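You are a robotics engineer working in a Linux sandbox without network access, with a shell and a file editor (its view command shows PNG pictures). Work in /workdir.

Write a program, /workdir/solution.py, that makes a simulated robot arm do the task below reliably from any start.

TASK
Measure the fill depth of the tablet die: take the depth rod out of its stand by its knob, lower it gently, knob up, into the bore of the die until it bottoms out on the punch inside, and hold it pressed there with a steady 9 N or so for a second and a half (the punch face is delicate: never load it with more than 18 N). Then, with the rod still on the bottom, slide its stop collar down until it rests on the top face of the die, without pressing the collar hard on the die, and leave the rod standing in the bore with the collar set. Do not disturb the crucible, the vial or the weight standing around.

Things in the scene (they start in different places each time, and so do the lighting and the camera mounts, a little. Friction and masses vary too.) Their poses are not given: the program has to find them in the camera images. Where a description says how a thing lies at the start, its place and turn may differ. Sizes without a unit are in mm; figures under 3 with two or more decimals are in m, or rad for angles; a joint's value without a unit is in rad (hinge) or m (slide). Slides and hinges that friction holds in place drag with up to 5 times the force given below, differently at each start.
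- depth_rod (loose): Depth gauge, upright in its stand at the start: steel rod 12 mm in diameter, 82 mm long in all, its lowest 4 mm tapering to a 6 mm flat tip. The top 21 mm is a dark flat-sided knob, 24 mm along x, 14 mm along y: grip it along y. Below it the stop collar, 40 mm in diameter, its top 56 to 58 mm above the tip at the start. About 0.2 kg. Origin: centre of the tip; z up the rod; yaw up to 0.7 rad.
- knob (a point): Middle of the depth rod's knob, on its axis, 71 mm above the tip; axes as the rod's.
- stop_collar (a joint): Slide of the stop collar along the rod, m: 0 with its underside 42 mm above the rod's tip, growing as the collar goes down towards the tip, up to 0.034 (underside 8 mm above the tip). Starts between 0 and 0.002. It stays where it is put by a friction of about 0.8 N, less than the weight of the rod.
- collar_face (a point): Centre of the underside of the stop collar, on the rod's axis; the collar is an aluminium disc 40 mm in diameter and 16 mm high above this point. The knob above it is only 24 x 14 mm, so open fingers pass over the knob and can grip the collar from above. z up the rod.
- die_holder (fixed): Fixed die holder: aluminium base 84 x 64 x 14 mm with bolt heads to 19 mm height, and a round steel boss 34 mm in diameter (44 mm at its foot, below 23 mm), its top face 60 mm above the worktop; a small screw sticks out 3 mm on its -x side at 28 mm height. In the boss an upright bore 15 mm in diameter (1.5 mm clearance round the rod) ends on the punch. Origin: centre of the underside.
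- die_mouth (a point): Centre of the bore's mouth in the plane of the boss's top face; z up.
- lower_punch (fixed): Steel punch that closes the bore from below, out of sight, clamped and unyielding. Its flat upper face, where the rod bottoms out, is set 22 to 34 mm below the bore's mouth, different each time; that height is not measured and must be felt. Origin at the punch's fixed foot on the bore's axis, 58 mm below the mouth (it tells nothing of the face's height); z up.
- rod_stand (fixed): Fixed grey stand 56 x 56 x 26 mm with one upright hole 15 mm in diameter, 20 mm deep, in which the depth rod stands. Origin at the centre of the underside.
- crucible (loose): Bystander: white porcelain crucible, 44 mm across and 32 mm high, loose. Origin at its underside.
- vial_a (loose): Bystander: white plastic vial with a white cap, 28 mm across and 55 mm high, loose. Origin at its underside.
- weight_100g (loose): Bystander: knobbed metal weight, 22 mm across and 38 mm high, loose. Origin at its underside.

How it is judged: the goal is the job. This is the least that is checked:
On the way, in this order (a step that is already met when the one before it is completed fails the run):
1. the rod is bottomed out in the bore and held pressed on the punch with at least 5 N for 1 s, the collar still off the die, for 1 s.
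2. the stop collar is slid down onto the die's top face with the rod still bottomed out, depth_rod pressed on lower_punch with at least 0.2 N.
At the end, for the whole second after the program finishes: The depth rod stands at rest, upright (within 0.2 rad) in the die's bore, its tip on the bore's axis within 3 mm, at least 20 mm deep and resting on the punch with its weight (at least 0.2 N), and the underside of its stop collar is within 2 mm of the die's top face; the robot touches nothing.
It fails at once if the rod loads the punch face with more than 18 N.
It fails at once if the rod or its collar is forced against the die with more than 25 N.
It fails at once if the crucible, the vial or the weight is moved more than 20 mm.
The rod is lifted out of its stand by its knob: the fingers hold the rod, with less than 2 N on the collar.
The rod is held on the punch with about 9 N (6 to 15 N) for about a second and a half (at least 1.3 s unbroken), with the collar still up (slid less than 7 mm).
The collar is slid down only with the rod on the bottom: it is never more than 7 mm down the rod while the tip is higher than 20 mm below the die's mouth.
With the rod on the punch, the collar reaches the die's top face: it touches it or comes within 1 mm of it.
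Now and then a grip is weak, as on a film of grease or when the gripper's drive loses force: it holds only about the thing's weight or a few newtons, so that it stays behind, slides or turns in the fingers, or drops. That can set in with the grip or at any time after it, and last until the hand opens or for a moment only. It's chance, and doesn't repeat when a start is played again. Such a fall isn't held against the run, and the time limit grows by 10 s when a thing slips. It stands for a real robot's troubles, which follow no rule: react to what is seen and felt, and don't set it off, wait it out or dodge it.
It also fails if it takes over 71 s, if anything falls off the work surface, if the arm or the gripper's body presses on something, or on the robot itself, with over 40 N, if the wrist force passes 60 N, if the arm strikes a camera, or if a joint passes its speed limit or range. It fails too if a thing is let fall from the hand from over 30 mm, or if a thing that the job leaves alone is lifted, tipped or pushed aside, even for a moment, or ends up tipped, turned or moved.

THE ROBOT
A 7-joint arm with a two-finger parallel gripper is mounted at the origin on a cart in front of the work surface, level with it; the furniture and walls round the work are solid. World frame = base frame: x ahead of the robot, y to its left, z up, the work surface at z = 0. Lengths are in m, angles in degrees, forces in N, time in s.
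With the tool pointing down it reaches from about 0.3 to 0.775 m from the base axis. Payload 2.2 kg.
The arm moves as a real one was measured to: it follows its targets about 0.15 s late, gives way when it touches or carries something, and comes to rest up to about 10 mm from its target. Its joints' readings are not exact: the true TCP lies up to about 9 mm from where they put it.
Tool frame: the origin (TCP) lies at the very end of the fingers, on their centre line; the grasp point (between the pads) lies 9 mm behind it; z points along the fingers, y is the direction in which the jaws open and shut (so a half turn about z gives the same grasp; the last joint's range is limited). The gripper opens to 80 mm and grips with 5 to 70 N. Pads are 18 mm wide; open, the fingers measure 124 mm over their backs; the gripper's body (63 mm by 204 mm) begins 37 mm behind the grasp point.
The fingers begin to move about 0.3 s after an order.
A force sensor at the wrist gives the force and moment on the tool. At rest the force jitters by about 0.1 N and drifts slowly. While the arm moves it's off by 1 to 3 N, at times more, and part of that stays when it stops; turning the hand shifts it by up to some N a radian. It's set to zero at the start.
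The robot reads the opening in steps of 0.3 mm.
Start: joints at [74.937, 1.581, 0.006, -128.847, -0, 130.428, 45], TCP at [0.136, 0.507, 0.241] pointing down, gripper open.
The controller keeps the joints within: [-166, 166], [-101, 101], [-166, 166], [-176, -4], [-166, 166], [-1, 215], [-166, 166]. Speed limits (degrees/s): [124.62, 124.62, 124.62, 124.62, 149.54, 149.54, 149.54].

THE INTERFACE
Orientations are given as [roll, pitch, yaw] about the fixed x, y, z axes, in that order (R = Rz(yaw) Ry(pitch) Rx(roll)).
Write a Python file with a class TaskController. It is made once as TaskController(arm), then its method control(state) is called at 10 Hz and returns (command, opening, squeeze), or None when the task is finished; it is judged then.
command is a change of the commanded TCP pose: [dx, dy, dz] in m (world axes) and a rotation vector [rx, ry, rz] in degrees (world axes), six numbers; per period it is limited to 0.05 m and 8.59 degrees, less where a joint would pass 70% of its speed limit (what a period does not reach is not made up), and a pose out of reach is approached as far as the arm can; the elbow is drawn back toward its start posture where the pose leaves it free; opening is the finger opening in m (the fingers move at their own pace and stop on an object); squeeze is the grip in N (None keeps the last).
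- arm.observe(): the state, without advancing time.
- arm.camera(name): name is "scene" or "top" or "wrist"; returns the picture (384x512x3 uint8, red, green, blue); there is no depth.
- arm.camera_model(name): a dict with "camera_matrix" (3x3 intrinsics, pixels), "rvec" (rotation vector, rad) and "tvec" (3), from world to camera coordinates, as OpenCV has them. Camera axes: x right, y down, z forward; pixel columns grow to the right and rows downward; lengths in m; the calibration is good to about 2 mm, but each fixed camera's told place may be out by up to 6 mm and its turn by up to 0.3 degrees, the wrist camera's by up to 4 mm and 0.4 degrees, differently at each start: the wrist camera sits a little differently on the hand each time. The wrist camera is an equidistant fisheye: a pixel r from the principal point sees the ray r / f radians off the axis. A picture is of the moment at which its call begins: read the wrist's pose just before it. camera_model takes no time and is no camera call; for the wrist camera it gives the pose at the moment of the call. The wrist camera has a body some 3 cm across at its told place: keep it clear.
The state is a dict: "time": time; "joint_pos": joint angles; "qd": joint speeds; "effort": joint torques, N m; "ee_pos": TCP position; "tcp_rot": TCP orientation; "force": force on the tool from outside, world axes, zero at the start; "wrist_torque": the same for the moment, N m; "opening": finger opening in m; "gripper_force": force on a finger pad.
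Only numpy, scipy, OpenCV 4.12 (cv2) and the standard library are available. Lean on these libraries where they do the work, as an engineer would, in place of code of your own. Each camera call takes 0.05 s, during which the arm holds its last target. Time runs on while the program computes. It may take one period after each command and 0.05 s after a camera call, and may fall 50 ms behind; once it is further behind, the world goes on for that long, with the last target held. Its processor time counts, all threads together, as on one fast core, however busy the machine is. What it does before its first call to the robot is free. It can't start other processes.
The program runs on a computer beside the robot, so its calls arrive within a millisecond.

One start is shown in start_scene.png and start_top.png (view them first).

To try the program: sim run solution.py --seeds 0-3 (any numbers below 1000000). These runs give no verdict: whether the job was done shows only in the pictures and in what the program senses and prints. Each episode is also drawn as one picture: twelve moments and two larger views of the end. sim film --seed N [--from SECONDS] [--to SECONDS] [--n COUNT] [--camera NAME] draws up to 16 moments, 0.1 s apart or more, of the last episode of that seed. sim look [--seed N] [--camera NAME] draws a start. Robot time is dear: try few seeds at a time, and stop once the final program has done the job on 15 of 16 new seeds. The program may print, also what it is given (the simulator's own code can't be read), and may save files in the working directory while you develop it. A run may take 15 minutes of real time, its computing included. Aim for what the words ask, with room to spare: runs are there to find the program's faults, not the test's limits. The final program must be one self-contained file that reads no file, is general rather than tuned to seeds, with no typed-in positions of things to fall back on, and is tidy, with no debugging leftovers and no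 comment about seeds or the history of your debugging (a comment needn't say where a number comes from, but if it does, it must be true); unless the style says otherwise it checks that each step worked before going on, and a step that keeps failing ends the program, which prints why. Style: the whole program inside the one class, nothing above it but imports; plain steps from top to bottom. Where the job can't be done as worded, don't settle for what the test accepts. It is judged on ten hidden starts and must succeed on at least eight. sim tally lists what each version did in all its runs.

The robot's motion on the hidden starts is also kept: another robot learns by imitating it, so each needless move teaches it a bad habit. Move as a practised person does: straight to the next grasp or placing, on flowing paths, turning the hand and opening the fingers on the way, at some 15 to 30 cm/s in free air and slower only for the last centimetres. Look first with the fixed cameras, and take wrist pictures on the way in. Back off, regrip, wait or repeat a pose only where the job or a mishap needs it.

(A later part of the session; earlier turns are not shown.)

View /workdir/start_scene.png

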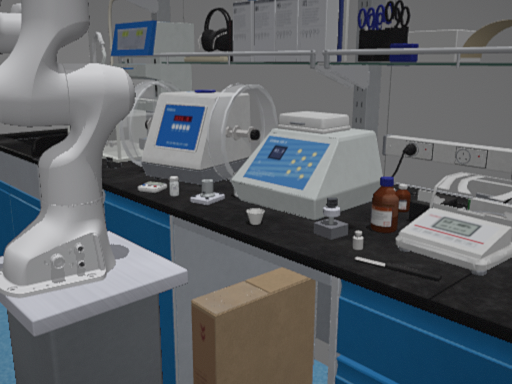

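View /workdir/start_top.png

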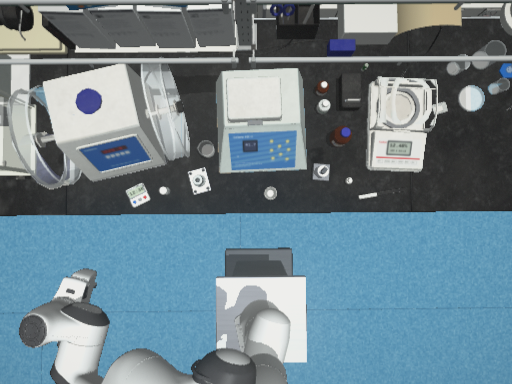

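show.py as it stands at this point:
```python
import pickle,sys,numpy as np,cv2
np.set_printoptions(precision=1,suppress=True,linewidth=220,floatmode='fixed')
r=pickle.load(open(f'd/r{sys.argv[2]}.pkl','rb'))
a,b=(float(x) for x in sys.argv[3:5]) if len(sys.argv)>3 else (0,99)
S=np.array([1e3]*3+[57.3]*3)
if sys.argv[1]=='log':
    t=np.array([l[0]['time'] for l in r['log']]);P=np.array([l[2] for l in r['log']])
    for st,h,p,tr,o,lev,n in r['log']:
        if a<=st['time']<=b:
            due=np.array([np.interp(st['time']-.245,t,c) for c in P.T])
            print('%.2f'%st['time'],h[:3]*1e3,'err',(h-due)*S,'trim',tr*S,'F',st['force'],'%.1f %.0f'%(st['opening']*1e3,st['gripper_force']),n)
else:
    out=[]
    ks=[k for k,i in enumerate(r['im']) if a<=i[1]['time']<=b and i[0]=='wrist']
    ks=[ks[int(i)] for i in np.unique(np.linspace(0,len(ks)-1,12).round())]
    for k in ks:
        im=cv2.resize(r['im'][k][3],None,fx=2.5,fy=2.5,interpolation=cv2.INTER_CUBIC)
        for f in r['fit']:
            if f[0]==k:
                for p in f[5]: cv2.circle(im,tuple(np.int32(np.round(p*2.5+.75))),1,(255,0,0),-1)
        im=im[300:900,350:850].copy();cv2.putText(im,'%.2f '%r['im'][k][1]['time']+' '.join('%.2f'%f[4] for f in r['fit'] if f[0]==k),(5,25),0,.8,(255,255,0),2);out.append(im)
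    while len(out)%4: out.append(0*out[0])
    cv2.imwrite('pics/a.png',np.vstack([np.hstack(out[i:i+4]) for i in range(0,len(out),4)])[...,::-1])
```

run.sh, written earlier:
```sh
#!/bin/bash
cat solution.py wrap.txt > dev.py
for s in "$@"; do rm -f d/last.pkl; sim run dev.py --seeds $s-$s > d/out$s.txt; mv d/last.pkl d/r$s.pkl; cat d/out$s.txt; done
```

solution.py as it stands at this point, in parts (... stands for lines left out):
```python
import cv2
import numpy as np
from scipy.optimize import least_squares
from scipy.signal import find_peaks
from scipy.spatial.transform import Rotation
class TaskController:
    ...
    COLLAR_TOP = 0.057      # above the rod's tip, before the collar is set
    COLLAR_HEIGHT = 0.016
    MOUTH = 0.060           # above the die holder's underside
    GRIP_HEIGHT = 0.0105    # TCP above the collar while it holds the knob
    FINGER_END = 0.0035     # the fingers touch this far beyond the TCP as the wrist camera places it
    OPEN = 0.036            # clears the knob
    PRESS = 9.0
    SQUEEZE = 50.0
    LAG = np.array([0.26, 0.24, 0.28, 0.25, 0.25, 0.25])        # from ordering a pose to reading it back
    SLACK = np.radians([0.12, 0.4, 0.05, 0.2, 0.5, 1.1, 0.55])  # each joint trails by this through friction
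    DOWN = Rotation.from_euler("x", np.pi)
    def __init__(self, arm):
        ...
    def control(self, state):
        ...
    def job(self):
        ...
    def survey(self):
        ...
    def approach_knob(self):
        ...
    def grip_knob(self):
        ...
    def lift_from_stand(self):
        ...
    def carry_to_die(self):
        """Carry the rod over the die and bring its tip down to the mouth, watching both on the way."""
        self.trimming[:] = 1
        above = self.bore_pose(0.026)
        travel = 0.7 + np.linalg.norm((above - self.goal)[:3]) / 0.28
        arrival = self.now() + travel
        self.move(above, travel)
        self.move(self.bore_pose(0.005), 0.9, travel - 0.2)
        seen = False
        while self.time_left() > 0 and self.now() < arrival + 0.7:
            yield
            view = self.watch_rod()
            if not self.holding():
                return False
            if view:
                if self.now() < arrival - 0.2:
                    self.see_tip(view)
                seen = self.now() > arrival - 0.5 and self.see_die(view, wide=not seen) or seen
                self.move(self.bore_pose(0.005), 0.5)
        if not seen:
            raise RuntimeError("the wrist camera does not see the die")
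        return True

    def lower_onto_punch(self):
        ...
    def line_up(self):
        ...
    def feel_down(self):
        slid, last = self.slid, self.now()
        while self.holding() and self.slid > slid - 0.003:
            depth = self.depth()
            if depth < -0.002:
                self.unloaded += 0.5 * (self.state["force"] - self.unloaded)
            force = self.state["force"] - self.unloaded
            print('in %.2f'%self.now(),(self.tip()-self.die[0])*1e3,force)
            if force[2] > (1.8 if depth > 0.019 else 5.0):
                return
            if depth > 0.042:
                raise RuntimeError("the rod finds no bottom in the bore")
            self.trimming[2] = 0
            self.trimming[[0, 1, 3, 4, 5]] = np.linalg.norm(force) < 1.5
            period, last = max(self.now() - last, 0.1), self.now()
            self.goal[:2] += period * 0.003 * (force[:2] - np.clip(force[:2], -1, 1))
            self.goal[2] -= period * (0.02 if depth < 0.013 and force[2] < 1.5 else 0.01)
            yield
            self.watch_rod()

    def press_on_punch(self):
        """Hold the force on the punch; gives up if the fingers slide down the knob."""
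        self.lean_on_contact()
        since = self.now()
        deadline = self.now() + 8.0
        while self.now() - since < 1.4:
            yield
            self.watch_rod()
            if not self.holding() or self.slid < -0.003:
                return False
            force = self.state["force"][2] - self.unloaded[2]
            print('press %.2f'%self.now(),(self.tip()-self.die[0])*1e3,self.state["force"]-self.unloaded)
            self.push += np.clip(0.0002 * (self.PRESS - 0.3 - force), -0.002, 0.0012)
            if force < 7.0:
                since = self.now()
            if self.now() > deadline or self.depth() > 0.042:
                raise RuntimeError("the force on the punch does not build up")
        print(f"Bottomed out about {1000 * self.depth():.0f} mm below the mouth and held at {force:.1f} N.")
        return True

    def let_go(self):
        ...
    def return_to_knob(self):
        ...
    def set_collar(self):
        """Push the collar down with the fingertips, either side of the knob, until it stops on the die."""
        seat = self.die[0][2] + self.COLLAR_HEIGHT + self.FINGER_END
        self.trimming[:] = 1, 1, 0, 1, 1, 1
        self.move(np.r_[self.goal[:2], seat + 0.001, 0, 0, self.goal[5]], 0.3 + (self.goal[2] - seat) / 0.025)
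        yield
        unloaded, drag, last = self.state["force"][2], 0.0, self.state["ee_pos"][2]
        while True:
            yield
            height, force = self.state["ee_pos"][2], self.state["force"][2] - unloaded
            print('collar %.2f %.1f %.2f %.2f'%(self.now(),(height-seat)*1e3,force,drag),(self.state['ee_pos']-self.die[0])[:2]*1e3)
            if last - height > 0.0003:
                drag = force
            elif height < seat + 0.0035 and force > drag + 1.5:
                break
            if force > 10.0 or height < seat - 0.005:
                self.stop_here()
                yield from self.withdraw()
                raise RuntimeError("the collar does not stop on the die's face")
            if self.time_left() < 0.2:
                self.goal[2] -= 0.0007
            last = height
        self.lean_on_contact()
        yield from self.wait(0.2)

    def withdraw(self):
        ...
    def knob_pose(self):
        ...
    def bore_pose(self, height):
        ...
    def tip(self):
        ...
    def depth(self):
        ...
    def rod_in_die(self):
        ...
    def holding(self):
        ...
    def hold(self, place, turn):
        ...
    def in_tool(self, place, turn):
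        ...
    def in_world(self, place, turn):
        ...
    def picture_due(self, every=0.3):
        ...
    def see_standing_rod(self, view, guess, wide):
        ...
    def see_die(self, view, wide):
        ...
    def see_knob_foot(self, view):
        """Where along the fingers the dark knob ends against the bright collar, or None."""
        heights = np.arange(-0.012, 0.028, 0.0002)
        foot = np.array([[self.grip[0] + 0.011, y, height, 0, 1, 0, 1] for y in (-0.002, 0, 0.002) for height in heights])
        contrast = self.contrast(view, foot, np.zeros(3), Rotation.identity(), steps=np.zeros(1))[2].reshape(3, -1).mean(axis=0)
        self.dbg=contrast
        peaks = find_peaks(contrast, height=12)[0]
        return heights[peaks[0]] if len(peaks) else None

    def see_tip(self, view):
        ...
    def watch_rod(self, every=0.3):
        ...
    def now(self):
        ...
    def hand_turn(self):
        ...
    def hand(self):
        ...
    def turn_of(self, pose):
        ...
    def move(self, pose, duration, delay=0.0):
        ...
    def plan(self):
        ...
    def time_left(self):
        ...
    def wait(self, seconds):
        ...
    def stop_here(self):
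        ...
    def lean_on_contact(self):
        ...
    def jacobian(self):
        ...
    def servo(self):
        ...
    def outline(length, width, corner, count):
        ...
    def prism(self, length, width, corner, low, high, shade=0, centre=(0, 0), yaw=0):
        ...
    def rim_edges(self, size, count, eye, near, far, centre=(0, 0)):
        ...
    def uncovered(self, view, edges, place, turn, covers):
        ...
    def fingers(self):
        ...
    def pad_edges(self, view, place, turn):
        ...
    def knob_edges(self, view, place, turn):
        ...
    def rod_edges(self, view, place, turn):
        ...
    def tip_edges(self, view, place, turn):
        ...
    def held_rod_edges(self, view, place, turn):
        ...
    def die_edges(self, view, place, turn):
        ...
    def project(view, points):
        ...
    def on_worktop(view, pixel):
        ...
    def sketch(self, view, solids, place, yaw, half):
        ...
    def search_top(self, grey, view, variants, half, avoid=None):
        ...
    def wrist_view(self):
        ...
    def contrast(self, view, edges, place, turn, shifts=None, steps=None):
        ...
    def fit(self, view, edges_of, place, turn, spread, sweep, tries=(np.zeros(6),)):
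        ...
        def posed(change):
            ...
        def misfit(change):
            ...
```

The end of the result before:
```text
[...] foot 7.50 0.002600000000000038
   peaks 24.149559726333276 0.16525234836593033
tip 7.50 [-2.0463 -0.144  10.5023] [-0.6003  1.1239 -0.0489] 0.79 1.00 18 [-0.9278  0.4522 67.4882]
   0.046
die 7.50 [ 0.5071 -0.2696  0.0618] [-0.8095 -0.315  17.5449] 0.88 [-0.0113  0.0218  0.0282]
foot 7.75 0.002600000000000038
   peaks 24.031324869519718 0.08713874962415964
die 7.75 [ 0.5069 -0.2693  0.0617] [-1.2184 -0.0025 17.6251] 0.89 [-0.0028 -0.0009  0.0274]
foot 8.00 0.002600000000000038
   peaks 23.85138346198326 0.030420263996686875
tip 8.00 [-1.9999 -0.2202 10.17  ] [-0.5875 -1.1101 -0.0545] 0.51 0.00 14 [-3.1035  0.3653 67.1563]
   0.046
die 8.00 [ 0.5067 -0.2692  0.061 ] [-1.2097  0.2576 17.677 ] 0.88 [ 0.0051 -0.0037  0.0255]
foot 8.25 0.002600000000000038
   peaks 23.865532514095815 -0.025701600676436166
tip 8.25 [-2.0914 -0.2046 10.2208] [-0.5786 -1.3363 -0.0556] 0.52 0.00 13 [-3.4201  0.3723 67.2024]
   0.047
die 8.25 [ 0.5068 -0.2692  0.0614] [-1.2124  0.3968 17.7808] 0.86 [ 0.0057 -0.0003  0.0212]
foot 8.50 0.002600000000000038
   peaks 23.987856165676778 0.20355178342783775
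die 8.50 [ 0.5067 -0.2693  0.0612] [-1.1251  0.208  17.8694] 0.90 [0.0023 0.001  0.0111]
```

```bash
cd /workdir; python3 - <<'E'
s=open('solution.py').read()
def rep(a,b,n=1):
    global s
    assert s.count(a)>=1,a
    s=s.replace(a,b)
rep("        self.dbg=contrast\n","")
rep('''            yield
            view = self.watch_rod()
''','''            yield
            self.unloaded += 0.4 * (self.state["force"] - self.unloaded)
            view = self.watch_rod()
''')
rep("self.unloaded += 0.5 *","self.unloaded += 0.4 *")
rep('''            yield
            self.watch_rod()

''','''            yield
            if self.state["force"][2] - self.unloaded[2] > 1.2:
                self.watch_rod()

''')
rep('''        since = self.now()
        deadline = self.now() + 8.0
        while self.now() - since < 1.4:
            yield
            self.watch_rod()
''','''        since, contact = self.now(), self.state["ee_pos"][2]
        deadline = self.now() + 8.0
        while self.now() - since < 1.4:
            yield
            if self.state["ee_pos"][2] < contact - 0.0015:
                self.watch_rod(every=0)
''')
rep('''        self.move(np.r_[self.goal[:2], seat + 0.001, 0, 0, self.goal[5]], 0.3 + (self.goal[2] - seat) / 0.025)
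''','''        axis = self.die[0][:2]
        target = np.r_[np.clip(self.goal[:2], axis - 0.003, axis + 0.003), seat + 0.001, np.clip(self.goal[3:5], -0.02, 0.02), self.goal[5]]
        self.move(target, 0.3 + (self.goal[2] - seat) / 0.025)
''')
open('solution.py','w').write(s)
E
./run.sh 2 3 | cut -c1-150; python3 show.py log 2 2.3 9.5
```

```text
seed 2: ran (19.63 s, 0.18 s of it while the program computed)
  peaks (forces smoothed over 0.04 s; joint_speed as a share of its limit): {'wrist_N': 7.18, 'joint_speed': 0.48}
  printed:
    pads [-0.003  -0.0001 -0.0005] 1.0
    rod 3.08 [ 0.4412 -0.1431  0.0666] [ 0.1639  0.0544 29.5719] 0.72
    rod 3.43 [ 0.4413 -0.1433  0.0661] [-0.243   0.1566 34.9238] 0.69
    rod 3.78 [ 0.4411 -0.1427  0.0652] [-0.0065  0.0764 39.1857] 0.71
    foot 5.53 0.005000000000000043
    foot 5.98 0.005000000000000043
    foot 6.13 0.005000000000000043
    foot 6.48 0.005000000000000043
    tip 6.48 [-1.1053 -0.072   9.9905] [-0.007  -3.7239  0.0062] 0.62 0.00 6 [-4.8074 -0.0654 66.8702]
    foot 6.83 0.005000000000000043
    tip 6.83 [-1.138  -0.1392 10.495 ] [ 0.0869 -1.1011  0.0025] 0.75 1.00 13 [-2.2333 -0.2257 67.4844]
    foot 7.18 0.004600000000000045
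    tip 7.18 [-1.0038 -0.1671 10.2315] [ 0.1122 -1.1353 -0.0006] 0.70 1.00 13 [-2.1332 -0.2787 67.2202]
    foot 7.53 0.004400000000000043
    tip 7.53 [-0.9887 -0.12   10.157 ] [ 0.1619 -1.1628  0.0018] 0.74 1.00 13 [-2.1454 -0.2811 67.145 ]
    die 7.53 [0.4755 0.1878 0.0589] [ -0.2443  -0.6703 -17.0296] 0.81 [-0.0177 -0.0857  0.0331]
    foot 7.88 0.004400000000000043
    die 7.88 [0.4753 0.187  0.0615] [ -0.3204  -0.8573 -17.2565] 0.83 [-0.0141 -0.0193  0.0236]
    foot 8.23 0.004400000000000043
    die 8.23 [0.4754 0.1864 0.0624] [  0.0265  -0.4126 -17.3682] 0.86 [-0.0016  0.0024  0.0222]
    foot 8.58 0.004400000000000043
    die 8.58 [0.4751 0.1867 0.0621] [ -0.2506  -0.3762 -17.2519] 0.77 [-0.0018 -0.0022  0.0093]
    in 8.83 [-0.9302 -0.8901  4.3361] [-0.1087 -0.087   0.2529]
    in 8.93 [ 0.2116 -0.1878  4.7236] [0.078  0.1949 0.1382]
    in 9.03 [0.8755 0.2829 4.7701] [-0.1476  0.099   0.1651]
    in 9.13 [1.1056 0.4402 3.6558] [-0.032  -0.1267  0.0354]
    in 9.23 [1.1165 0.3935 1.4342] [ 0.0869  0.2225 -0.0678]
    in 9.33 [ 1.1405  0.2884 -1.0996] [0.1235 0.0509 0.0885]
    in 9.43 [ 1.1707  0.2293 -3.4277] [0.2663 0.4021 0.3732]
    in 9.53 [ 1.0431  0.2016 -5.4934] [-0.0427 -0.1857  0.1121]
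    in 9.63 [ 0.7523  0.1451 -7.4222] [-0.0773 -0.0829  0.1724]
    in 9.73 [ 0.4186  0.1075 -9.3066] [ 0.0575 -0.1165  0.0825]
    in 9.83 [  0.1432   0.0914 -11.2062] [0.0017 0.1511 0.0214]
    in 9.93 [ -0.0132   0.0724 -13.131 ] [-0.1673 -0.2097 -0.1742]
    in 10.03 [ -0.0598   0.0461 -15.0826] [-0.2428  0.383   0.312 ]
    in 10.13 [ -0.0183  -0.0388 -16.7751] [ 0.0754 -0.1327 -0.1472]
    in 10.23 [  0.0695  -0.1397 -17.9201] [-0.1693 -0.1341  0.0028]
    in 10.33 [  0.1379  -0.189  -18.7102] [ 0.1019  0.0469 -0.1026]
    in 10.43 [  0.1509  -0.1997 -19.4723] [-0.0429  0.0115  0.1581]
    in 10.53 [  0.0996  -0.2167 -20.3621] [-0.1163  0.1321 -0.0678]
    in 10.63 [  0.0462  -0.2387 -21.3634] [-0.06    0.0506 -0.3127]
    in 10.73 [  0.0242  -0.2702 -22.3832] [ 0.0517  0.2618 -0.0311]
    in 10.83 [  0.0194  -0.2972 -23.3845] [-0.0998 -0.1745  0.1491]
    in 10.93 [  0.0357  -0.3316 -24.3354] [-0.0325 -0.0858  0.0312]
    in 11.03 [  0.0286  -0.3389 -25.2846] [ 0.0076 -0.1833  0.0832]
    in 11.13 [  0.0195  -0.3407 -26.2229] [-0.0214  0.1107  0.1507]
    in 11.23 [  0.0089  -0.3485 -27.1735] [-0.1423  0.0809  0.2218]
    in 11.33 [  0.0003  -0.3507 -28.113 ] [-0.2629 -0.0021  0.0974]
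    foot 11.43 0.004400000000000043
    in 11.43 [  0.2806  -0.255  -28.5695] [0.0731 0.3366 1.4726]
    in 11.58 [  0.3367  -0.2402 -28.601 ] [-0.4722 -0.1859  2.1873]
    press 11.68 [  0.3802  -0.2286 -28.6271] [-0.8564 -0.2709  3.0933]
    press 11.78 [  0.4514  -0.2149 -28.6327] [-0.6751 -0.1755  3.3872]
    press 11.88 [  0.5076  -0.2063 -28.6594] [-1.0432 -0.3297  4.6155]
    press 11.98 [  0.5427  -0.1908 -28.6922] [-1.3183 -0.3306  5.7391]
    press 12.08 [  0.5737  -0.1893 -28.7114] [-1.5057 -0.4263  6.5573]
    press 12.18 [  0.5988  -0.1917 -28.7224] [-1.611  -0.3982  6.966 ]
    press 12.28 [  0.8171  -0.1227 -28.7398] [-1.522  -0.4652  7.3653]
    press 12.38 [  0.9237  -0.0998 -28.7581] [-1.6262 -0.4497  7.712 ]
    press 12.48 [  0.9292  -0.1014 -28.7621] [-1.6199 -0.4806  7.9191]
    press 12.58 [  0.9391  -0.1083 -28.768 ] [-1.7491 -0.5038  8.0838]
    press 12.68 [  0.9497  -0.106  -28.7652] [-1.8644 -0.4599  8.3329]
    press 12.78 [  0.9525  -0.099  -28.769 ] [-1.831  -0.4292  8.4151]
    press 12.88 [  0.9656  -0.1073 -28.7685] [-1.8663 -0.4032  8.4482]
    press 12.98 [  0.971   -0.1097 -28.7631] [-1.941  -0.4884  8.3806]
    press 13.08 [  0.9687  -0.1114 -28.7748] [-1.8573 -0.4459  8.4215]
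    press 13.18 [  0.9685  -0.1107 -28.7741] [-1.9921 -0.4179  8.5489]
    press 13.28 [  0.974   -0.1223 -28.7776] [-1.945  -0.4043  8.7002]
    press 13.38 [  0.983   -0.1129 -28.773 ] [-2.0772 -0.4481  8.8121]
    press 13.48 [  0.9872  -0.117  -28.7727] [-2.1121 -0.4412  8.8845]
    press 13.58 [  0.9913  -0.1152 -28.7674] [-2.1718 -0.4544  8.9036]
    Bottomed out about 29 mm below the mouth and held at 8.9 N.
    collar 14.18 19.3 -0.10 0.00 [2.3019 0.1925]
    collar 14.28 19.3 -0.15 0.00 [2.3312 0.0892]
    collar 14.38 19.3 -0.01 0.00 [2.3578 0.0178]
    collar 14.48 19.0 0.22 0.00 [ 2.2236 -0.0576]
    collar 14.58 17.6 0.19 0.22 [ 1.68   -0.2781]
    collar 14.68 15.4 0.15 0.19 [ 1.1971 -0.4707]
    collar 14.78 12.9 0.05 0.15 [ 0.8644 -0.608 ]
    collar 14.88 10.6 1.07 0.05 [ 0.8425 -0.5475]
    collar 14.98 9.4 1.91 1.07 [ 1.5314 -0.254 ]
    collar 15.08 8.5 1.84 1.91 [ 1.6494 -0.2097]
    collar 15.18 7.6 1.82 1.84 [ 1.5559 -0.2604]
    collar 15.28 6.7 1.85 1.82 [ 1.5484 -0.2747]
    collar 15.38 6.0 1.90 1.85 [ 1.5446 -0.2567]
    collar 15.48 5.4 2.23 1.90 [ 1.5049 -0.2378]
    collar 15.58 4.7 2.02 2.23 [ 1.4822 -0.2335]
    collar 15.68 4.0 2.04 2.02 [ 1.4589 -0.2379]
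    collar 15.78 3.3 2.03 2.04 [ 1.4376 -0.2332]
    collar 15.88 2.6 1.91 2.03 [ 1.4135 -0.2071]
    collar 15.98 1.9 1.93 1.91 [ 1.3965 -0.1796]
    collar 16.08 1.2 2.08 1.93 [ 1.3909 -0.1667]
    collar 16.18 0.6 1.97 2.08 [ 1.3817 -0.1455]
    collar 16.28 -0.2 1.79 1.97 [ 1.3489 -0.1356]
    collar 16.38 -0.9 1.88 1.79 [ 1.337  -0.1209]
    collar 16.48 -1.3 3.49 1.88 [ 1.3769 -0.1399]
    collar 16.58 -1.3 3.51 3.49 [ 1.4128 -0.078 ]
    collar 16.68 -1.3 4.08 3.49 [ 1.3996 -0.0779]
    collar 16.78 -1.4 4.94 3.49 [ 1.4074 -0.0708]
    collar 16.88 -1.4 5.69 3.49 [ 1.4293 -0.0421]
    final [ 0.9926 -0.9916 29.691 ] [ 0.6001  0.0151 28.2311] [-0.1487 -0.5787  2.7436] 0.5862068965517241
seed 2 drawn, picture: /workdir/pics/film_17_2.png
1 run
seed 3: ran (19.17 s, 0.17 s of it while the program computed)
  peaks (forces smoothed over 0.04 s; joint_speed as a share of its limit): {'wrist_N': 9.89, 'joint_speed': 0.29}
  printed:
    pads [ 0.0003 -0.0004 -0.0025] 1.0
    rod 2.17 [0.4822 0.1767 0.0639] [ -0.4348  -0.0993 -12.2904] 0.79
    rod 2.52 [0.4828 0.1772 0.0659] [  0.0233   0.1922 -11.7045] 0.84
    rod 2.87 [0.4823 0.1774 0.0651] [  0.0566   0.0701 -11.1765] 0.89
    foot 4.62 0.003800000000000043
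    foot 5.07 0.003800000000000043
    foot 5.22 0.003800000000000043
    foot 5.57 0.003800000000000043
    tip 5.57 [-0.7013  0.1257 10.595 ] [-0.0055 -2.4178  0.0053] 0.59 0.00 7 [-3.1059  0.1309 67.5442]
    foot 5.92 0.003800000000000043
    tip 5.92 [-1.2993  0.3271 11.7611] [-0.1938  1.2664 -0.0209] 0.67 1.00 16 [-0.0395  0.5195 68.7468]
    foot 6.27 0.003800000000000043
    tip 6.27 [-1.3749  0.3485 11.9445] [-0.1623  1.3816 -0.0396] 0.64 1.00 16 [-0.0005  0.509  68.9277]
    foot 6.62 0.003800000000000043
    tip 6.62 [-1.3688  0.1626 11.8766] [-0.3342  1.301  -0.048 ] 0.66 1.00 16 [-0.0743  0.494  68.8609]
    foot 6.97 0.003800000000000043
    tip 6.97 [-1.3711 -0.067  11.916 ] [-0.4426  1.3188 -0.0626] 0.70 1.00 16 [-0.0588  0.3718 68.8992]
    die 6.97 [ 0.5255 -0.2375  0.0623] [-0.3755 -0.0085  2.6258] 0.83 [-0.0172  0.0715  0.0234]
    foot 7.32 0.003800000000000043
    die 7.32 [ 0.5256 -0.2374  0.0631] [-0.7126 -0.2647  2.6606] 0.86 [-0.011   0.0111  0.0221]
    foot 7.67 0.003800000000000043
    die 7.67 [ 0.5253 -0.2375  0.0626] [-0.7596 -0.0335  2.6639] 0.87 [ 0.0023 -0.0008  0.0226]
    foot 8.02 0.003800000000000043
    die 8.02 [ 0.5255 -0.2375  0.0629] [-0.7621  0.0133  2.6333] 0.88 [-0.0011  0.0017  0.008 ]
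    in 8.27 [-1.0392  0.5955  3.3816] [0.0598 0.1122 0.2585]
    in 8.37 [0.5604 0.9414 3.5218] [ 0.0622 -0.0358  0.0299]
    in 8.47 [1.7048 1.1702 3.568 ] [ 0.0797  0.0976 -0.0058]
    in 8.57 [2.1984 1.0302 3.06  ] [ 0.1636  0.1315 -0.0636]
    in 8.67 [1.9575 0.7441 1.2813] [-0.0669  0.0982  0.2069]
    in 8.77 [ 1.4073  0.6391 -1.2577] [-0.3289  0.3137 -0.0995]
    in 8.87 [ 1.072   0.8265 -3.7176] [-0.3864 -0.0532 -0.3384]
    in 8.97 [ 0.8945  0.9728 -5.7698] [ 0.2554  0.0215 -0.3101]
    in 9.07 [ 0.6366  0.7048 -7.6014] [ 0.1287  0.4227 -0.076 ]
    in 9.17 [ 0.2816  0.1991 -9.4355] [0.0392 0.0695 0.2287]
    in 9.27 [ -0.0731  -0.2613 -11.3668] [-0.3905 -0.0104  0.0239]
    in 9.37 [ -0.2692  -0.4503 -13.3651] [-0.4028  0.0489 -0.0755]
    in 9.47 [ -0.2819  -0.3716 -15.3725] [-0.2017 -0.1494  0.1366]
    in 9.57 [ -0.2099  -0.2155 -17.0646] [ 0.1361 -0.2194  0.2454]
    in 9.67 [ -0.108   -0.1144 -18.1636] [ 0.0361 -0.0209  0.0307]
    in 9.77 [ -0.0581  -0.122  -18.9039] [0.0792 0.0514 0.2451]
    in 9.87 [ -0.0629  -0.1411 -19.6658] [-0.1257  0.1033  0.0845]
    in 9.97 [ -0.1023  -0.1537 -20.5878] [-0.06   -0.2002 -0.0157]
    in 10.07 [ -0.1234  -0.0899 -21.643 ] [-0.0074  0.3438 -0.0892]
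    in 10.17 [ -0.1018  -0.0017 -22.6918] [0.0181 0.0873 0.0447]
    in 10.27 [ -0.0797   0.0545 -23.7132] [ 0.0593 -0.3347  0.0061]
    in 10.37 [ -0.0499   0.0552 -24.6723] [-0.3976  0.0363 -0.2214]
    in 10.47 [ -0.0579   0.038  -25.6459] [-0.4372  0.0426 -0.1395]
    in 10.57 [ -0.0673  -0.0008 -26.6055] [-0.2002  0.215  -0.0831]
    in 10.67 [ -0.0535  -0.0005 -27.5642] [-0.1274 -0.045  -0.148 ]
    in 10.77 [ -0.0503  -0.002  -28.5401] [-0.0638 -0.0349 -0.2158]
    in 10.87 [ -0.0378   0.0065 -29.4964] [-0.0647 -0.0312 -0.0957]
    foot 10.97 0.003800000000000043
    in 10.97 [  0.2796  -0.1241 -29.7224] [-0.2423  0.1712  1.6732]
    in 11.12 [  0.3419  -0.1582 -29.7698] [-0.3808  0.2829  2.8636]
    press 11.22 [  0.4225  -0.1695 -29.7694] [-0.6038  0.2432  3.1156]
    press 11.32 [  0.4517  -0.1915 -29.8013] [-0.8178  0.2504  3.634 ]
    press 11.42 [  0.5061  -0.217  -29.8205] [-0.7143  0.262   4.2149]
    press 11.52 [  0.5321  -0.2205 -29.8486] [-0.921   0.4967  5.054 ]
    press 11.62 [  0.5551  -0.2256 -29.8719] [-1.1244  0.4358  6.0134]
    press 11.72 [  0.675   -0.2788 -29.902 ] [-1.2173  0.6471  6.5153]
    press 11.82 [  0.6934  -0.2873 -29.9246] [-1.409   0.549   7.0949]
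    press 11.92 [  0.7055  -0.2966 -29.9475] [-1.4028  0.6781  7.8134]
    press 12.02 [  0.7136  -0.297  -29.9745] [-1.6278  0.7119  8.3609]
    press 12.12 [  0.7311  -0.3103 -29.9799] [-1.7313  0.8517  8.9531]
    press 12.22 [  0.7374  -0.3135 -30.0043] [-1.926   0.8245  9.354 ]
    press 12.32 [  0.7465  -0.3155 -30.0223] [-1.8988  0.9257  9.7776]
    press 12.42 [  0.7654  -0.3071 -30.0339] [-1.9981  0.9929 10.2485]
    press 12.52 [  0.7698  -0.3272 -30.0487] [-2.1353  0.9731 10.601 ]
    press 12.62 [  0.7809  -0.3382 -30.0596] [-2.1896  1.0695 10.942 ]
    press 12.72 [  0.7972  -0.3452 -30.062 ] [-2.388   1.1381 11.2598]
    press 12.82 [  0.8101  -0.3447 -30.0706] [-2.4215  1.204  11.5211]
    press 12.92 [  0.8349  -0.3448 -30.0715] [-2.4795  1.2845 11.5763]
    press 13.02 [  0.8516  -0.3576 -30.0691] [-2.6905  1.3254 11.3892]
    press 13.12 [  0.8917  -0.3676 -30.0493] [-2.9881  1.402  11.1129]
    Bottomed out about 30 mm below the mouth and held at 11.1 N.
    collar 13.72 19.8 0.05 0.00 [ 3.106  -0.1528]
    collar 13.82 19.8 0.08 0.00 [ 3.0834 -0.1986]
    collar 13.92 19.7 0.20 0.00 [ 3.0575 -0.2083]
    collar 14.02 18.9 0.51 0.00 [ 2.7546 -0.0693]
    collar 14.12 16.8 0.19 0.51 [2.1643 0.1711]
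    collar 14.22 14.1 0.22 0.19 [1.8618 0.2839]
    collar 14.32 11.3 0.15 0.22 [1.8404 0.2795]
    collar 14.42 9.9 2.28 0.15 [ 2.5305 -0.3744]
    collar 14.52 9.6 2.39 2.28 [ 2.9549 -0.5521]
    collar 14.62 8.8 2.34 2.39 [ 3.0559 -0.3001]
    collar 14.72 7.5 2.37 2.34 [ 2.7989 -0.27  ]
    collar 14.82 6.4 2.20 2.37 [ 2.4902 -0.2647]
    collar 14.92 5.7 2.14 2.20 [ 2.3155 -0.1943]
    collar 15.02 5.3 2.20 2.14 [ 2.2187 -0.1072]
    collar 15.12 4.8 2.34 2.20 [ 2.1569 -0.0392]
    collar 15.22 4.2 2.46 2.34 [2.0937 0.0131]
    collar 15.32 3.6 2.34 2.46 [2.0348 0.0815]
    collar 15.42 2.9 2.35 2.34 [2.0035 0.1436]
    collar 15.52 2.3 2.25 2.35 [2.0051 0.1845]
    collar 15.62 1.7 2.47 2.25 [2.104  0.1629]
    collar 15.72 1.1 2.32 2.47 [2.2593 0.088 ]
    collar 15.82 0.5 2.39 2.32 [ 2.4358 -0.0018]
    collar 15.92 -0.1 2.35 2.39 [ 2.5711 -0.0721]
    collar 16.02 -0.8 2.45 2.35 [ 2.6613 -0.092 ]
    collar 16.12 -1.2 2.84 2.45 [2.9641 0.0859]
    collar 16.22 -1.3 3.63 2.84 [3.2208 0.1733]
    collar 16.32 -1.3 4.13 2.84 [3.2097 0.1603]
    collar 16.42 -1.3 4.69 2.84 [3.2129 0.1485]
    final [-0.3915 -0.0095 26.8334] [ 0.7099  0.1493 26.948 ] [-0.5411 -0.1448  0.1441] 0.9655172413793104
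seed 3 drawn, picture: /workdir/pics/film_18_3.png
1 run
2.38 [334.9  89.5 180.6] err [ 0.6 -1.5  2.6  0.3  0.6 -0.4] trim [-0.1 -2.3 -0.0  0.1 -0.0  0.0] F [-1.0 -0.7  0.2] 36.1 0 approach_knob/wait
2.48 [345.5  62.1 176.9] err [-2.2 -0.9  3.1  0.8  0.2 -0.4] trim [-0.1 -2.3 -0.0  0.1 -0.0  0.0] F [-0.6 -0.6 -0.1] 36.1 0 approach_knob/wait
2.58 [358.1  35.8 174.5] err [-2.6 -0.2  4.8  1.1 -0.3 -0.4] trim [-0.1 -2.3 -0.0  0.1 -0.0  0.0] F [-0.2  0.0  0.3] 36.1 0 approach_knob/wait
2.68 [370.6   9.2 171.9] err [-2.4 -0.9  6.1  0.8 -0.7 -0.1] trim [-0.1 -2.3 -0.0  0.1 -0.0  0.0] F [-0.6 -0.5 -0.1] 36.1 0 approach_knob/wait
2.78 [381.9 -16.2 168.5] err [-2.8 -1.6  6.5  0.4 -0.8 -0.0] trim [-0.1 -2.3 -0.0  0.1 -0.0  0.0] F [-0.1  0.1 -1.2] 36.1 0 approach_knob/wait
2.88 [392.3 -38.7 165.1] err [-3.3 -1.2  6.5  0.6 -0.8 -0.3] trim [-0.1 -2.3 -0.1  0.1 -0.0  0.0] F [-0.9  0.1 -0.3] 36.1 0 approach_knob/wait
2.98 [402.4 -59.4 161.9] err [-3.3 -0.8  6.5  0.7 -0.8 -0.5] trim [-0.1 -2.3 -0.1  0.1 -0.0  0.0] F [ 0.2 -0.6  0.0] 36.1 0 approach_knob/wait
3.08 [416.1 -87.2 157.4] err [ 1.3 -9.5  4.8  0.6 -0.8 -1.0] trim [-0.0 -2.3 -0.4  0.0  0.0  0.0] F [ 0.3 -0.4 -0.2] 36.1 0 approach_knob
3.23 [ 423.2 -101.7  154.2] err [-3.5  0.9  5.4  0.3 -0.7 -0.3] trim [ 0.0 -2.3 -0.5  0.0  0.0  0.0] F [ 0.3 -1.7 -0.4] 36.1 0 approach_knob
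3.33 [ 429.2 -114.0  151.6] err [-5.8  7.6  5.5  0.2 -0.6  1.0] trim [ 0.1 -2.4 -0.6  0.0  0.1  0.0] F [ 0.7 -0.2  0.1] 36.1 0 approach_knob
3.43 [ 436.4 -134.9  147.9] err [-1.1 -6.5  3.5 -0.0 -0.6 -1.1] trim [ 0.8 -1.3 -1.9  0.0  0.3  0.1] F [-0.0 -0.3  0.3] 36.1 0 approach_knob
3.58 [ 438.6 -142.8  144.1] err [-2.3 -4.1  4.0 -0.0 -0.3  1.3] trim [ 1.5  0.1 -2.5  0.0  0.3 -0.5] F [ 0.3 -1.2  0.6] 36.1 0 approach_knob
3.68 [ 439.7 -144.8  139.4] err [-1.7 -2.0  5.3 -0.0 -0.1  2.2] trim [ 1.8  0.8 -2.7  0.0  0.3 -0.8] F [-0.2 -1.5  0.7] 36.1 0 approach_knob
3.78 [ 440.1 -142.6  129.3] err [-1.2  0.4 -1.2 -0.1  0.3  1.0] trim [ 2.2  0.2 -2.0  0.1  0.2 -1.1] F [-0.5  0.1  0.6] 36.1 0 approach_knob
3.93 [ 440.2 -141.0  122.4] err [-1.1  2.2  0.2 -0.2  0.5 -0.7] trim [ 2.5 -0.6 -1.6  0.2 -0.0 -0.7] F [0.3 0.2 0.1] 36.1 0 approach_knob
4.03 [ 440.4 -140.6  116.3] err [-0.9  2.5  3.8 -0.3  0.5 -2.3] trim [ 2.7 -1.4 -1.4  0.2 -0.1 -0.1] F [ 0.8 -0.3 -0.2] 36.1 0 approach_knob
4.13 [ 440.1 -141.5  109.4] err [-1.1  1.6  1.3 -0.2  0.4 -1.9] trim [ 3.1 -1.6 -1.0  0.3 -0.3  0.3] F [-0.4 -0.4  0.1] 36.1 0 grip_knob
4.23 [ 439.6 -142.8  102.3] err [-1.6  0.2 -0.1 -0.2  0.3 -1.4] trim [ 3.6 -1.4 -0.5  0.3 -0.3  0.6] F [-0.2 -0.1 -0.0] 36.1 0 grip_knob
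4.33 [ 439.7 -143.6   95.9] err [-1.4 -0.8 -0.0 -0.1  0.2 -0.9] trim [ 4.0 -1.1 -0.1  0.4 -0.4  0.8] F [ 0.5 -0.2 -0.3] 36.1 0 grip_knob
4.43 [ 440.7 -143.8   90.7] err [-0.4 -1.0  0.6 -0.1  0.1 -0.5] trim [ 3.8 -0.8  0.1  0.4 -0.4  0.9] F [-0.3 -0.2 -0.1] 36.1 0 grip_knob
4.53 [ 442.1 -143.5   86.5] err [ 1.0 -0.8  1.5 -0.1 -0.1 -0.0] trim [ 3.3 -0.6 -0.1  0.4 -0.3  0.8] F [-0.6 -0.1  0.3] 36.1 0 grip_knob
4.63 [ 443.0 -143.2   83.0] err [ 1.9 -0.5  2.0 -0.1 -0.1  0.3] trim [ 2.6 -0.5 -0.4  0.5 -0.3  0.7] F [ 0.0 -0.2  0.4] 36.1 0 grip_knob
4.73 [ 443.0 -143.1   79.8] err [ 1.9 -0.4  1.9 -0.1 -0.1  0.5] trim [ 2.2 -0.3 -0.7  0.5 -0.3  0.5] F [ 0.5 -0.3  0.3] 36.1 0 grip_knob
4.83 [ 442.6 -143.1   77.5] err [ 1.5 -0.4  1.3  0.0 -0.1  0.4] trim [ 1.8 -0.2 -0.8  0.4 -0.3  0.4] F [ 0.3  0.0 -0.1] 36.1 0 grip_knob
4.93 [ 442.4 -143.1   76.3] err [ 1.4 -0.4  0.6  0.1 -0.1  0.4] trim [ 1.4 -0.1 -1.0  0.4 -0.2  0.3] F [-0.0 -0.3 -0.2] 36.1 0 grip_knob
5.03 [ 442.5 -143.0   75.9] err [ 1.4 -0.3  0.3  0.3 -0.2  0.3] trim [ 1.0 -0.0 -1.0  0.3 -0.2  0.3] F [-0.2 -0.1 -0.2] 36.1 0 grip_knob
5.13 [ 442.5 -142.8   75.6] err [ 1.5 -0.1 -0.1  0.4 -0.2  0.2] trim [ 0.6 -0.0 -0.9  0.2 -0.1  0.2] F [-0.1 -0.3 -0.1] 36.1 0 grip_knob
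5.23 [ 442.6 -142.6   75.3] err [ 1.5  0.1 -0.4  0.5 -0.2  0.2] trim [ 0.2 -0.1 -0.7  0.0 -0.0  0.1] F [-0.0 -0.2  0.0] 29.7 0 grip_knob
5.33 [ 442.6 -142.4   75.1] err [ 1.5  0.3 -0.6  0.6 -0.3  0.2] trim [ 0.2 -0.1 -0.7  0.0 -0.0  0.1] F [-0.1 -0.2 -0.0] 20.3 0 grip_knob
5.43 [ 442.6 -142.5   74.9] err [ 1.5  0.2 -0.8  0.5 -0.2  0.4] trim [ 0.2 -0.1 -0.7  0.0 -0.0  0.1] F [-0.2  0.4  1.6] 13.6 50 grip_knob
5.53 [ 442.9 -142.5   74.8] err [ 1.8  0.2 -0.9  0.5 -0.2  0.5] trim [-1.5 -0.3  2.1 -0.4  0.2 -0.3] F [-1.8  0.6  5.5] 13.6 50 lift_from_stand
5.68 [ 443.0 -142.5   74.8] err [ 1.8  0.2 -1.0  0.4 -0.2  0.5] trim [-1.6 -0.3  2.1 -0.4  0.2 -0.3] F [-1.8  0.5  4.9] 13.6 50 lift_from_stand
5.78 [ 443.2 -142.2   75.0] err [ 0.4  0.2 -3.4 -0.2  0.1  0.1] trim [-1.7 -0.3  2.1 -0.3  0.1 -0.3] F [-0.1 -0.4 -1.5] 13.6 50 lift_from_stand
5.88 [ 443.3 -141.0   75.8] err [ 0.5  1.4 -6.3 -0.4  0.3  0.1] trim [-1.7 -0.8  2.1 -0.2  0.0 -0.4] F [ 0.0 -0.5 -2.4] 13.6 50 lift_from_stand
5.98 [ 443.6 -140.7   82.6] err [ 0.9  1.7 -5.3 -0.4  0.5  0.1] trim [-1.8 -1.2  2.1 -0.1 -0.2 -0.4] F [-0.4 -0.5 -3.0] 13.6 50 lift_from_stand
6.13 [ 444.6 -142.0   95.5] err [ 1.8  0.4 -5.4 -0.1  0.3 -0.0] trim [-2.5 -1.2  3.4 -0.0 -0.2 -0.4] F [-0.4 -0.6 -2.3] 13.6 50 carry_to_die
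6.28 [ 445.2 -142.4  105.8] err [  2.2  -2.1 -14.4   0.1   0.1   0.2] trim [-3.3 -1.1  3.7 -0.1 -0.3 -0.4] F [ 0.0 -1.1 -2.3] 13.6 50 carry_to_die
6.38 [ 445.6 -139.8  116.6] err [  2.2  -3.6 -13.1   0.2   0.1   0.4] trim [-3.5 -0.9  3.9 -0.1 -0.3 -0.4] F [-0.4 -1.1 -2.9] 13.6 50 carry_to_die
6.48 [ 446.8 -125.6  133.9] err [ 2.7  4.0 -1.7  0.5  0.1  0.0] trim [-3.7 -0.9  4.1 -0.2 -0.3 -0.4] F [ 0.4 -0.5 -1.4] 13.6 50 carry_to_die
6.63 [ 446.8 -112.2  142.4] err [ 0.9 -1.1 -3.6  0.6  0.1  1.1] trim [-3.8 -0.9  4.1 -0.2 -0.3 -0.4] F [-0.6 -1.2 -1.5] 13.6 50 carry_to_die
6.73 [446.9 -96.1 147.5] err [ -1.7 -11.7  -5.4   0.7   0.1   2.4] trim [-3.8 -0.9  4.1 -0.2 -0.3 -0.4] F [ 0.6 -1.6 -2.6] 13.6 50 carry_to_die
6.83 [451.8 -58.9 153.1] err [ 1.7 11.1 -0.8  0.5 -0.2  0.7] trim [-3.8 -0.9  4.1 -0.2 -0.3 -0.5] F [ 0.6 -0.5 -1.6] 13.6 50 carry_to_die
6.98 [455.0 -36.5 155.4] err [ 1.7  1.3  1.2  0.3 -0.4  2.3] trim [-3.8 -0.9  4.1 -0.2 -0.3 -0.5] F [ 0.6  0.0 -1.2] 13.6 50 carry_to_die
7.08 [456.4 -15.7 155.8] err [ -0.5 -15.0   1.7   0.3  -0.2   3.7] trim [-3.8 -0.9  4.1 -0.2 -0.3 -0.5] F [ 0.1 -1.9 -1.8] 13.6 50 carry_to_die
7.18 [456.9  29.4 156.4] err [-1.8 12.7  2.3  0.2 -0.2  1.0] trim [-3.8 -1.0  4.1 -0.2 -0.3 -0.5] F [ 0.6 -0.5 -2.1] 13.6 50 carry_to_die
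7.33 [456.1  55.0 157.5] err [-6.0  2.4  3.3  0.2 -0.0  2.7] trim [-3.7 -1.0  4.1 -0.2 -0.3 -0.5] F [-0.8  1.5 -2.8] 13.6 50 carry_to_die
7.43 [456.9  75.2 159.1] err [ -8.8 -14.2   5.0   0.2  -0.1   3.8] trim [-3.7 -1.0  4.1 -0.2 -0.3 -0.5] F [-0.3 -2.5 -1.3] 13.6 50 carry_to_die
7.53 [458.0 115.3 158.1] err [-9.2 10.1  4.1  0.4 -0.3  1.1] trim [-3.5 -1.0  4.0 -0.2 -0.3 -0.6] F [ 0.5 -0.2 -1.3] 13.6 50 carry_to_die
7.68 [457.3 136.4 154.5] err [-12.9   1.4   0.9   0.5   0.0   2.3] trim [-3.3 -1.0  3.9 -0.2 -0.3 -0.6] F [-0.5  0.5 -2.1] 13.6 50 carry_to_die
7.78 [459.2 150.9 152.4] err [-13.8  -9.9  -0.8   0.4   0.1   2.8] trim [-3.0 -1.0  4.0 -0.2 -0.3 -0.6] F [-1.2 -0.7 -3.1] 13.6 50 carry_to_die
7.88 [463.2 174.1 152.1] err [-10.8   4.5  -0.8   0.4   0.1   0.7] trim [ 0.5 -1.0  4.2 -0.3 -0.3 -1.0] F [-0.5 -0.5 -1.7] 13.6 50 carry_to_die
8.03 [464.8 183.5 151.3] err [-10.8   0.6  -0.7   0.4   0.2   1.0] trim [ 3.7 -1.4  4.5 -0.4 -0.4 -1.3] F [-0.8  1.1 -2.1] 13.6 50 carry_to_die
8.13 [468.8 187.0 151.3] err [-7.5 -0.4  1.6  0.3 -0.1  0.5] trim [ 4.9 -1.8  4.2 -0.5 -0.3 -1.2] F [-0.5  0.2 -1.9] 13.6 50 carry_to_die
8.23 [476.0 187.9 151.2] err [-0.2  0.7  2.8  0.3 -0.4 -0.5] trim [ 4.0 -2.1  2.9 -0.6 -0.1 -1.0] F [ 0.0  0.1 -1.4] 13.6 50 carry_to_die
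8.38 [477.3 186.5 148.0] err [ 1.1 -0.4  3.1  0.1 -0.1 -0.8] trim [ 3.7 -1.8  2.6 -0.6 -0.2 -0.7] F [ 0.3 -0.3 -1.7] 13.6 50 carry_to_die
8.48 [476.2 185.1 143.4] err [ 0.1 -1.5  2.9 -0.1  0.3 -0.8] trim [ 4.2 -1.1  2.8 -0.5 -0.3 -0.5] F [ 0.4 -0.7 -1.9] 13.6 50 carry_to_die
8.58 [474.7 184.7 136.6] err [-1.4 -1.8 -2.1 -0.3  0.8 -0.6] trim [ 5.1 -0.4  3.8 -0.4 -0.6 -0.3] F [-0.2 -0.6 -2.9] 13.6 50 carry_to_die
8.73 [474.9 185.2 134.0] err [-1.3 -1.0 -1.7 -0.3  0.7 -0.5] trim [ 5.7 -0.1  4.5 -0.3 -0.8 -0.2] F [ 0.1 -0.4 -2.9] 13.6 50 lower_onto_punch/line_up
8.83 [475.6 185.8 133.6] err [-0.5 -0.4 -0.9 -0.2  0.5 -0.5] trim [ 5.8 -0.0  4.5 -0.3 -0.9 -0.0] F [-0.1 -0.5 -2.1] 13.6 50 lower_onto_punch/feel_down
8.93 [476.4 186.4 134.0] err [ 0.4  0.2 -0.5 -0.2  0.3 -0.4] trim [ 5.5 -0.1  4.5 -0.3 -1.0  0.1] F [ 0.1 -0.1 -2.1] 13.6 50 lower_onto_punch/feel_down
9.03 [476.9 186.8 134.0] err [ 0.9  0.5  0.8 -0.1  0.1 -0.4] trim [ 5.2 -0.3  4.5 -0.2 -1.0  0.2] F [-0.2 -0.2 -2.0] 13.6 50 lower_onto_punch/feel_down
9.13 [477.1 187.0 132.9] err [ 1.1  0.6  1.7 -0.1  0.1 -0.4] trim [ 4.9 -0.4  4.5 -0.2 -1.0  0.3] F [-0.1 -0.5 -2.1] 13.6 50 lower_onto_punch/feel_down
9.23 [477.1 187.0 130.7] err [ 1.2  0.5  1.5 -0.1  0.1 -0.4] trim [ 4.6 -0.5  4.5 -0.2 -1.0  0.4] F [-0.0 -0.1 -2.2] 13.6 50 lower_onto_punch/feel_down
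9.33 [477.1 186.9 128.2] err [ 1.2  0.4  1.0 -0.1  0.1 -0.4] trim [ 4.3 -0.6  4.5 -0.1 -1.0  0.5] F [ 0.0 -0.3 -2.0] 13.6 50 lower_onto_punch/feel_down
9.43 [477.2 186.8 125.8] err [ 1.3  0.3  0.7 -0.1  0.1 -0.4] trim [ 4.0 -0.7  4.5 -0.1 -1.1  0.6] F [ 0.2  0.1 -1.7] 13.6 50 lower_onto_punch/feel_down
```

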